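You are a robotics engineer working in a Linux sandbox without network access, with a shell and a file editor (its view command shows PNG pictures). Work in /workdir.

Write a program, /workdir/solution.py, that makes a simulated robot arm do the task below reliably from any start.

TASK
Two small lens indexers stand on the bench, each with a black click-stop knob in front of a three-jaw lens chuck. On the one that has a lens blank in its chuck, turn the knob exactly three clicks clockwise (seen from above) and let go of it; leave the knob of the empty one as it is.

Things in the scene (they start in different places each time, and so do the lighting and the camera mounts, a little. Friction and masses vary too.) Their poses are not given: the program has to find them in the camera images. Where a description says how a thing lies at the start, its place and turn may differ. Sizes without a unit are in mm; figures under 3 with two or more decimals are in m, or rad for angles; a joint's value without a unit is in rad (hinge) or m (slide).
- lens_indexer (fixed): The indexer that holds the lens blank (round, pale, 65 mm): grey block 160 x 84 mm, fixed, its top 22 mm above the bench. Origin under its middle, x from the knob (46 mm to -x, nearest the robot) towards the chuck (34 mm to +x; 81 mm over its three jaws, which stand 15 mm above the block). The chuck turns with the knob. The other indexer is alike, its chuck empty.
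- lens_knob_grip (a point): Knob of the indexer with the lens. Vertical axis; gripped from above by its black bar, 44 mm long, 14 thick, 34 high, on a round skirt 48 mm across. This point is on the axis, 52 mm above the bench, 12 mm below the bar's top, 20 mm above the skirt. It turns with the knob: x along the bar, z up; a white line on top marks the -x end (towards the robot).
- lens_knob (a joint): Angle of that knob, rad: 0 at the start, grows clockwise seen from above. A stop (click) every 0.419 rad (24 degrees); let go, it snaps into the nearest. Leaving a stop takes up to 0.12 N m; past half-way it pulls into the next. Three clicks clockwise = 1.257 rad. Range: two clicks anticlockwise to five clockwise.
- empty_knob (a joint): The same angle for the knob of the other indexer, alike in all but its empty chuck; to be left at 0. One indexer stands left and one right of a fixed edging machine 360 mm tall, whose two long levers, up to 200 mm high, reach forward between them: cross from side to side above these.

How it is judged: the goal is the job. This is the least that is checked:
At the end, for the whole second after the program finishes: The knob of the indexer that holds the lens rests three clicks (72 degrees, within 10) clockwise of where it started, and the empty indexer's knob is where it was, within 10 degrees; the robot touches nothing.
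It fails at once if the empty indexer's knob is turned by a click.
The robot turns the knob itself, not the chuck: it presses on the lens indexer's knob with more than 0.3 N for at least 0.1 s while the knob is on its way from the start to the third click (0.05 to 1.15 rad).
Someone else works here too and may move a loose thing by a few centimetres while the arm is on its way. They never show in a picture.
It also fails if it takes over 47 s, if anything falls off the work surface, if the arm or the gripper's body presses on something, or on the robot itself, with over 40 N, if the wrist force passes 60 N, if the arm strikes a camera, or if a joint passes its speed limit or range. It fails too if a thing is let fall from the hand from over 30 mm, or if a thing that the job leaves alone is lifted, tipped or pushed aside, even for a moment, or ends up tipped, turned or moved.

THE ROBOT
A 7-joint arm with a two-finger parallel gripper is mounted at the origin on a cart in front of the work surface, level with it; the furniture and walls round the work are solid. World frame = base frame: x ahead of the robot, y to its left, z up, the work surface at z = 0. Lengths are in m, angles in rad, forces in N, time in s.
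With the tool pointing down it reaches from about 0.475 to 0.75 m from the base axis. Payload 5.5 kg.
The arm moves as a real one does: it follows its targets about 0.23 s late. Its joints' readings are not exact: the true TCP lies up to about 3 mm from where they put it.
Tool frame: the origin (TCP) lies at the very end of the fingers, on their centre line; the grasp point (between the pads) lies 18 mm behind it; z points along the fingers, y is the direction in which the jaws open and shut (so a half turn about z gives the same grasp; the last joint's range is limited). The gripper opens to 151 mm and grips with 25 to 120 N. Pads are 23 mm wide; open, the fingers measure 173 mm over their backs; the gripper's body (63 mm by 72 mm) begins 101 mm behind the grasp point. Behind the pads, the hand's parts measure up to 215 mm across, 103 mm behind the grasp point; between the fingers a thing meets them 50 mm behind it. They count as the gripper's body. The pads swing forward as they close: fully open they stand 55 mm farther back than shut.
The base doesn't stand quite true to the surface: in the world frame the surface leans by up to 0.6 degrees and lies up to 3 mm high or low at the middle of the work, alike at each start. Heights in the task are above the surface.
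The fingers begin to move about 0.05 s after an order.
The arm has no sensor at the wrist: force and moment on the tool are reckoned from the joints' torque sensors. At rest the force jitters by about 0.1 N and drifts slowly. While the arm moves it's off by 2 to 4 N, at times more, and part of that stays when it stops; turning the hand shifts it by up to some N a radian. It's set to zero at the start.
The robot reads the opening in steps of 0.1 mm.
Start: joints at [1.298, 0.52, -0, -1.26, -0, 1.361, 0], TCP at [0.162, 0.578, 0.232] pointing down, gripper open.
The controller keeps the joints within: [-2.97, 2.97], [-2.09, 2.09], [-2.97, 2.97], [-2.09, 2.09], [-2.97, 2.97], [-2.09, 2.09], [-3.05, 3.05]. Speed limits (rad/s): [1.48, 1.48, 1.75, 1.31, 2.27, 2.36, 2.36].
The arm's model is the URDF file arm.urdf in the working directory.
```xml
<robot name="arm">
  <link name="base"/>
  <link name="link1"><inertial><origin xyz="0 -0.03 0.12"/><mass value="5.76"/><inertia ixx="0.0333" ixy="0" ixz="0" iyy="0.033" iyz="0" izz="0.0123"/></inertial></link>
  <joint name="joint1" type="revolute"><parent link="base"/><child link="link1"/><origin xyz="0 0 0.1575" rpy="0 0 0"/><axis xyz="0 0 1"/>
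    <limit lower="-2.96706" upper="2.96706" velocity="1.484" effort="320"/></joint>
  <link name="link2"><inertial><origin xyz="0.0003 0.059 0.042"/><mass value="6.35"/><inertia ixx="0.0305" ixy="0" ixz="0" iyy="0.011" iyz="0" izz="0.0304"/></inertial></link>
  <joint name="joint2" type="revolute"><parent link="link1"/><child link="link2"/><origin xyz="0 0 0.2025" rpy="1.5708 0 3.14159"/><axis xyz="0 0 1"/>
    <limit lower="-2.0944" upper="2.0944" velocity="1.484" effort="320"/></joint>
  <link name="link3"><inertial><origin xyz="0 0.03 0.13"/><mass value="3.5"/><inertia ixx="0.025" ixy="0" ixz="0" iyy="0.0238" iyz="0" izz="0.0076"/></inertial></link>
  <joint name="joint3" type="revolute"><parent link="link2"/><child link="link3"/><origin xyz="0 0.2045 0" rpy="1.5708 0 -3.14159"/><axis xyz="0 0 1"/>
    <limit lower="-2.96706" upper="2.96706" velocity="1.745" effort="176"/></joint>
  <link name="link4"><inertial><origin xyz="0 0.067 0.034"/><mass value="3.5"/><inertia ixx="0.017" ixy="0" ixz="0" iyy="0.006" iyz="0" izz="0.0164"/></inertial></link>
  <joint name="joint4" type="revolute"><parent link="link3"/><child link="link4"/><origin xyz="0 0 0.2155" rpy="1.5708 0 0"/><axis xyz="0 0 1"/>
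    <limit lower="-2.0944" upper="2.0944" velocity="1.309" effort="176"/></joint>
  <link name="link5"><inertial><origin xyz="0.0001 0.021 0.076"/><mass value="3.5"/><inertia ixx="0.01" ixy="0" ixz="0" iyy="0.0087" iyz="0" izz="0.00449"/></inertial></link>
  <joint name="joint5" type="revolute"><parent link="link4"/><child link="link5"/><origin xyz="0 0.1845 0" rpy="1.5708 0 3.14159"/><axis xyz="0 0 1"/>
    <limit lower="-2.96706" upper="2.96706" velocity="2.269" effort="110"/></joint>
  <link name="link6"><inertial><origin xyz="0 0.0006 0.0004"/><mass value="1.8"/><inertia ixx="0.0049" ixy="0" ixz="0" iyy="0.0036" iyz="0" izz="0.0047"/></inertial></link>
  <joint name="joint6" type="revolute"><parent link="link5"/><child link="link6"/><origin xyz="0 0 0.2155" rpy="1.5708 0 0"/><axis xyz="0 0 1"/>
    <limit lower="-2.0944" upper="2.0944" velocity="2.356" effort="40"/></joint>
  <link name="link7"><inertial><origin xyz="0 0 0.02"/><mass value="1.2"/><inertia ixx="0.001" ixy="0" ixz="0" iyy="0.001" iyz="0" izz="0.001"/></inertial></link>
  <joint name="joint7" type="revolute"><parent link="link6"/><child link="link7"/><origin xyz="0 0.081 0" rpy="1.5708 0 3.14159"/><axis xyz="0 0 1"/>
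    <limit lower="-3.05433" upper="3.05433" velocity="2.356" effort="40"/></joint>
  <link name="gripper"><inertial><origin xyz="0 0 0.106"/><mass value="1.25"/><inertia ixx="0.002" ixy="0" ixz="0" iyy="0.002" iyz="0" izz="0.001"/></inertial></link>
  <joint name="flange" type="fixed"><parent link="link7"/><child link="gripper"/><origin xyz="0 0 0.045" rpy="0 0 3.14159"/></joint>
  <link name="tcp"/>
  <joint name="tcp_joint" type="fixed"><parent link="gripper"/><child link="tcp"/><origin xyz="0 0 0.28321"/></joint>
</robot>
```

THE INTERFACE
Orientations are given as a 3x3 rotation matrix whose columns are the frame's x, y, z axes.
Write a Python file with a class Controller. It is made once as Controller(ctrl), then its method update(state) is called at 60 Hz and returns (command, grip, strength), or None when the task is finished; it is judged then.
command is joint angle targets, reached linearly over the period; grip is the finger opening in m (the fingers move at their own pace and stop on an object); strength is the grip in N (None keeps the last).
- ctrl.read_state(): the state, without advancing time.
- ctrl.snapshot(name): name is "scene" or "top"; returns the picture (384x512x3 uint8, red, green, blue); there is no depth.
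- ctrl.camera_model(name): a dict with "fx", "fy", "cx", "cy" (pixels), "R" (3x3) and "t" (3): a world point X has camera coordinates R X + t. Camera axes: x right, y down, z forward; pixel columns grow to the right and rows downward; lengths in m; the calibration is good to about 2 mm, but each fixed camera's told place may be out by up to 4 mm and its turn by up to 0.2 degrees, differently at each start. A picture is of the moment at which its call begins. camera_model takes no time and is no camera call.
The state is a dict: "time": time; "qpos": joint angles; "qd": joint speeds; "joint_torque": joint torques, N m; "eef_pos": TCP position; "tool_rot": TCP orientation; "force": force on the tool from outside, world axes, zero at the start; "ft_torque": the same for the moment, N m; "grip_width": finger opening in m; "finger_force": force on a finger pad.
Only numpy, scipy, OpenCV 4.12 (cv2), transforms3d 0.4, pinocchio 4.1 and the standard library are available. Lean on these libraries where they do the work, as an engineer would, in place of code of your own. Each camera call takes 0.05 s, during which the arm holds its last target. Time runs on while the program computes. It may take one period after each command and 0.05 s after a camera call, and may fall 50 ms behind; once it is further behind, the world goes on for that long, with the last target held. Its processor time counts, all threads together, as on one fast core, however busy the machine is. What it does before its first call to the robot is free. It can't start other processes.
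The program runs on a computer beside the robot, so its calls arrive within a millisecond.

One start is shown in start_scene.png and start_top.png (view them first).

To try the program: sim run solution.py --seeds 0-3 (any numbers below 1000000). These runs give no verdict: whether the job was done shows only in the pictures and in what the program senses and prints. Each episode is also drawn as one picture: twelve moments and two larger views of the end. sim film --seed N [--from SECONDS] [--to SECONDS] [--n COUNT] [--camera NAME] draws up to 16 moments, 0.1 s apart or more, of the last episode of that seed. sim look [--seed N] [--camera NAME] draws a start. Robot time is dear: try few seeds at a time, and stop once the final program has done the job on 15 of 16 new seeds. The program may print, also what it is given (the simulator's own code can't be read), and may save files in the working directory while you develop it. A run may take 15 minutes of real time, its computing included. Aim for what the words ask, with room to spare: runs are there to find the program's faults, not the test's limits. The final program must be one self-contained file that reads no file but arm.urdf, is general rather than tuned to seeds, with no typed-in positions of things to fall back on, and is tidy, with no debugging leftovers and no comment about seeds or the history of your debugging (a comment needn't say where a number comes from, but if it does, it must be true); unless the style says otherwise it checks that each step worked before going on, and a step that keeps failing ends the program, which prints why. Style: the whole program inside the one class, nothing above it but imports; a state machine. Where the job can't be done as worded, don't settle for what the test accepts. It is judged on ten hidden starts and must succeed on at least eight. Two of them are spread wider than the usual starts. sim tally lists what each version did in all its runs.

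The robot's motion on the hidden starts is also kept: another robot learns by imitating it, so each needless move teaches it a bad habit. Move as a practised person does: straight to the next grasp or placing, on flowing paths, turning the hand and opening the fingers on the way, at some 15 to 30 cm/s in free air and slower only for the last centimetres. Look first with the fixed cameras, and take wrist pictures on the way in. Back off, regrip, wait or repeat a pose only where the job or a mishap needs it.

View /workdir/start_scene.png

View /workdir/start_top.png

```bash
cd /workdir; ls -la; sim --help; nproc; python -V
```

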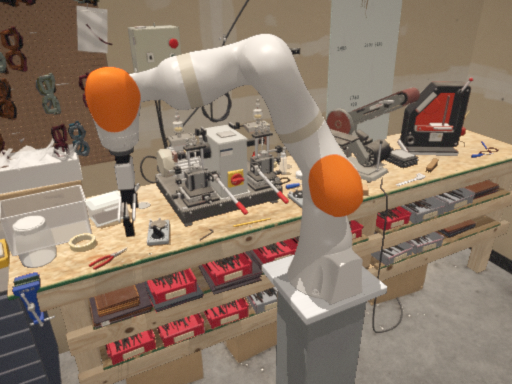

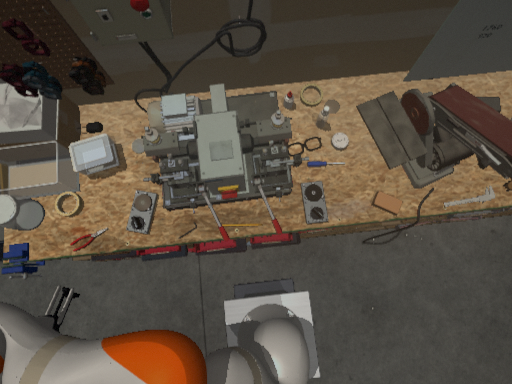

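```text
total 612
drwxr-xr-x  3 agent agent   4096 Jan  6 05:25 .
drwxr-xr-x 23 root  root    4096 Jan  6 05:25 ..
-rw-r--r--  1 agent agent   3295 Jan  1  1970 arm.urdf
drwxr-xr-x  2 agent agent   4096 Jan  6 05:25 pics
-rw-r--r--  1 agent agent 312961 Jan  1  1970 start_scene.png
-rw-r--r--  1 agent agent 294545 Jan  1  1970 start_top.png
usage: sim [-h] {run,look,film,tally} ...

positional arguments:
  {run,look,film,tally}

options:
  -h, --help            show this help message and exit
4
Python 3.13.15
```

```bash
cd /workdir; sim run --help; sim look --help; sim film --help; ls pics
cat > probe.py <<'E'
import numpy as np, cv2, pickle, time, os
class Controller:
    def __init__(s, ctrl):
        d={}
        for n in ("scene","top"):
            d[n]=ctrl.snapshot(n); d[n+"_m"]=ctrl.camera_model(n)
        d['state']=ctrl.read_state()
        k=len([f for f in os.listdir('data')])
        pickle.dump(d,open(f'data/{k}.pkl','wb'))
        if k==0: print(d['scene_m'],d['top_m'],d['state'])
    def update(s,st): return None
E
mkdir -p data; time sim run probe.py --seeds 0-0; ls data pics
```

```text
usage: sim run [-h] [--seeds SEEDS] [--film] program

positional arguments:
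  program

options:
  -h, --help     show this help message and exit
  --seeds SEEDS
  --film
usage: sim look [-h] [--seed SEED] [--camera CAMERA]

options:
  -h, --help       show this help message and exit
  --seed SEED
  --camera CAMERA
usage: sim film [-h] [--seed SEED] [--from START] [--to STOP] [--n N]
                [--camera CAMERA]

options:
  -h, --help       show this help message and exit
  --seed SEED
  --from START
  --to STOP
  --n N
  --camera CAMERA
seed 0: ran (1.4 s)
  peaks (forces smoothed over 0.04 s; joint_speed as a share of its limit): {'wrist_N': 0.02, 'joint_speed': 0.0}
  printed:
    {'fx': 412.20387879563214, 'fy': 412.20387879563214, 'cx': 255.3664918490578, 'cy': 189.6605709153745, 'R': array([[-0.44875493, -0.89324794, -0.02696549],
           [-0.41449382,  0.23477855, -0.87924621],
           [ 0.79171578, -0.38338904, -0.47560378]]), 't': array([0.21024036, 0.26616166, 1.42465553])} {'fx': 351.34980760956483, 'fy': 351.34980760956483, 'cx': 257.65482162747685, 'cy': 193.12976541807396, 'R': array([[ 0.00399528, -0.99998699, -0.00316996],
           [-0.982742  , -0.00334008, -0.18495138],
           [ 0.18493839,  0.00385418, -0.98274256]]), 't': array([0.00852389, 0.54326919, 1.27665079])} {'time': 0.1, 'qpos': array([ 1.29799931e+00,  5.20201398e-01, -4.19746075e-07, -1.26019942e+00,
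           -6.58035847e-07,  1.36119932e+00,  3.16988744e-07]), 'qd': array([-3.44211584e-04,  7.32304519e-05,  2.67814404e-04,  1.81039050e-03,
           -1.72745762e-03, -6.89852257e-04, -5.51918236e-05]), 'joint_torque': array([-5.12362438e-01, -5.80013905e+01, -6.31140923e-01,  2.72859091e+01,
           -7.07954696e-01, -1.21950189e-02,  3.41675093e-02]), 'eef_pos': array([0.16165757, 0.57781763, 0.2320008 ]), 'tool_rot': array([[ 2.69426598e-01,  9.63020928e-01, -1.19305525e-06],
           [ 9.63020928e-01, -2.69426598e-01, -7.42766305e-06],
           [-7.47443578e-06,  8.52272820e-07, -1.00000000e+00]]), 'force': array([ 0.00321423, -0.03489661,  0.0100971 ]), 'ft_torque': array([-0.00683487, -0.0010385 ,  0.01076432]), 'finger_force': 0.0, 'grip_width': 0.150804}
1 run
data:
0.pkl

pics:

real	0m5.803s
user	0m0.018s
sys	0m0.009s
```

```bash
cd /workdir; sim look --seed 1; sim look --seed 2 --camera top; ls -la pics .; python -c "
import cv2,glob
for f in glob.glob('pics/*'): print(f,cv2.imread(f).shape)
im=cv2.imread('start_top.png')
a=cv2.resize(im[175:245,110:180],None,fx=10,fy=10,interpolation=cv2.INTER_CUBIC);b=cv2.resize(im[170:240,280:350],None,fx=10,fy=10,interpolation=cv2.INTER_CUBIC)
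cv2.imwrite('z.png',cv2.hconcat([a,b]))"
```

View /workdir/z.png

```text
picture: /workdir/pics/look_1.png
picture: /workdir/pics/look_2.png
.:
total 620
drwxr-xr-x  4 agent agent   4096 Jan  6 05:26 .
drwxr-xr-x 23 root  root    4096 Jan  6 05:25 ..
-rw-r--r--  1 agent agent   3295 Jan  1  1970 arm.urdf
drwxr-xr-x  2 agent agent   4096 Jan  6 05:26 data
drwxr-xr-x  2 agent agent   4096 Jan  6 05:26 pics
-rw-r--r--  1 agent agent    427 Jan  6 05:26 probe.py
-rw-r--r--  1 agent agent 312961 Jan  1  1970 start_scene.png
-rw-r--r--  1 agent agent 294545 Jan  1  1970 start_top.png

pics:
total 600
drwxr-xr-x 2 agent agent   4096 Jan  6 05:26 .
drwxr-xr-x 4 agent agent   4096 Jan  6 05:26 ..
-rw-r--r-- 1 agent agent 306174 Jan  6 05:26 look_1.png
-rw-r--r-- 1 agent agent 296016 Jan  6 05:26 look_2.png
pics/look_1.png (384, 512, 3)
pics/look_2.png (384, 512, 3)
```

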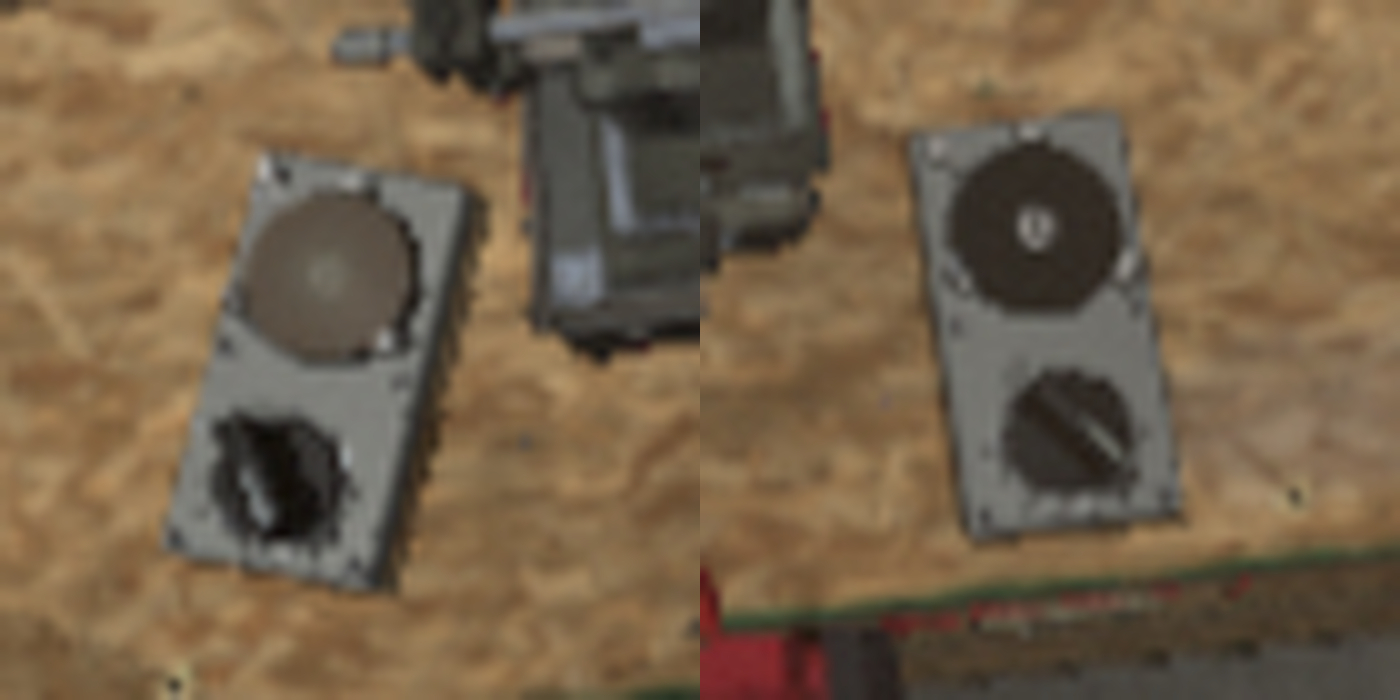

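```bash
cd /workdir; mkdir -p looks; for s in $(seq 1 24); do f=$(sim look --seed $s --camera top | sed 's/picture: //'); mv $f looks/top_$s.png; done; for s in $(seq 1 6); do f=$(sim look --seed $s --camera scene | sed 's/picture: //'); mv $f looks/scene_$s.png; done
python -c "
import cv2,numpy as np
ims=[cv2.imread(f'looks/top_{s}.png')[110:290,70:400] for s in range(1,25)]
cv2.imwrite('z.png',cv2.resize(np.vstack([np.hstack(ims[i:i+4]) for i in range(0,24,4)]),None,fx=1.4,fy=1.4,interpolation=cv2.INTER_CUBIC))
ims=[cv2.imread(f'looks/scene_{s}.png') for s in range(1,7)]
cv2.imwrite('z2.png',np.vstack([np.hstack(ims[i:i+3]) for i in range(0,6,3)]))"
```

View /workdir/z.png

View /workdir/z2.png

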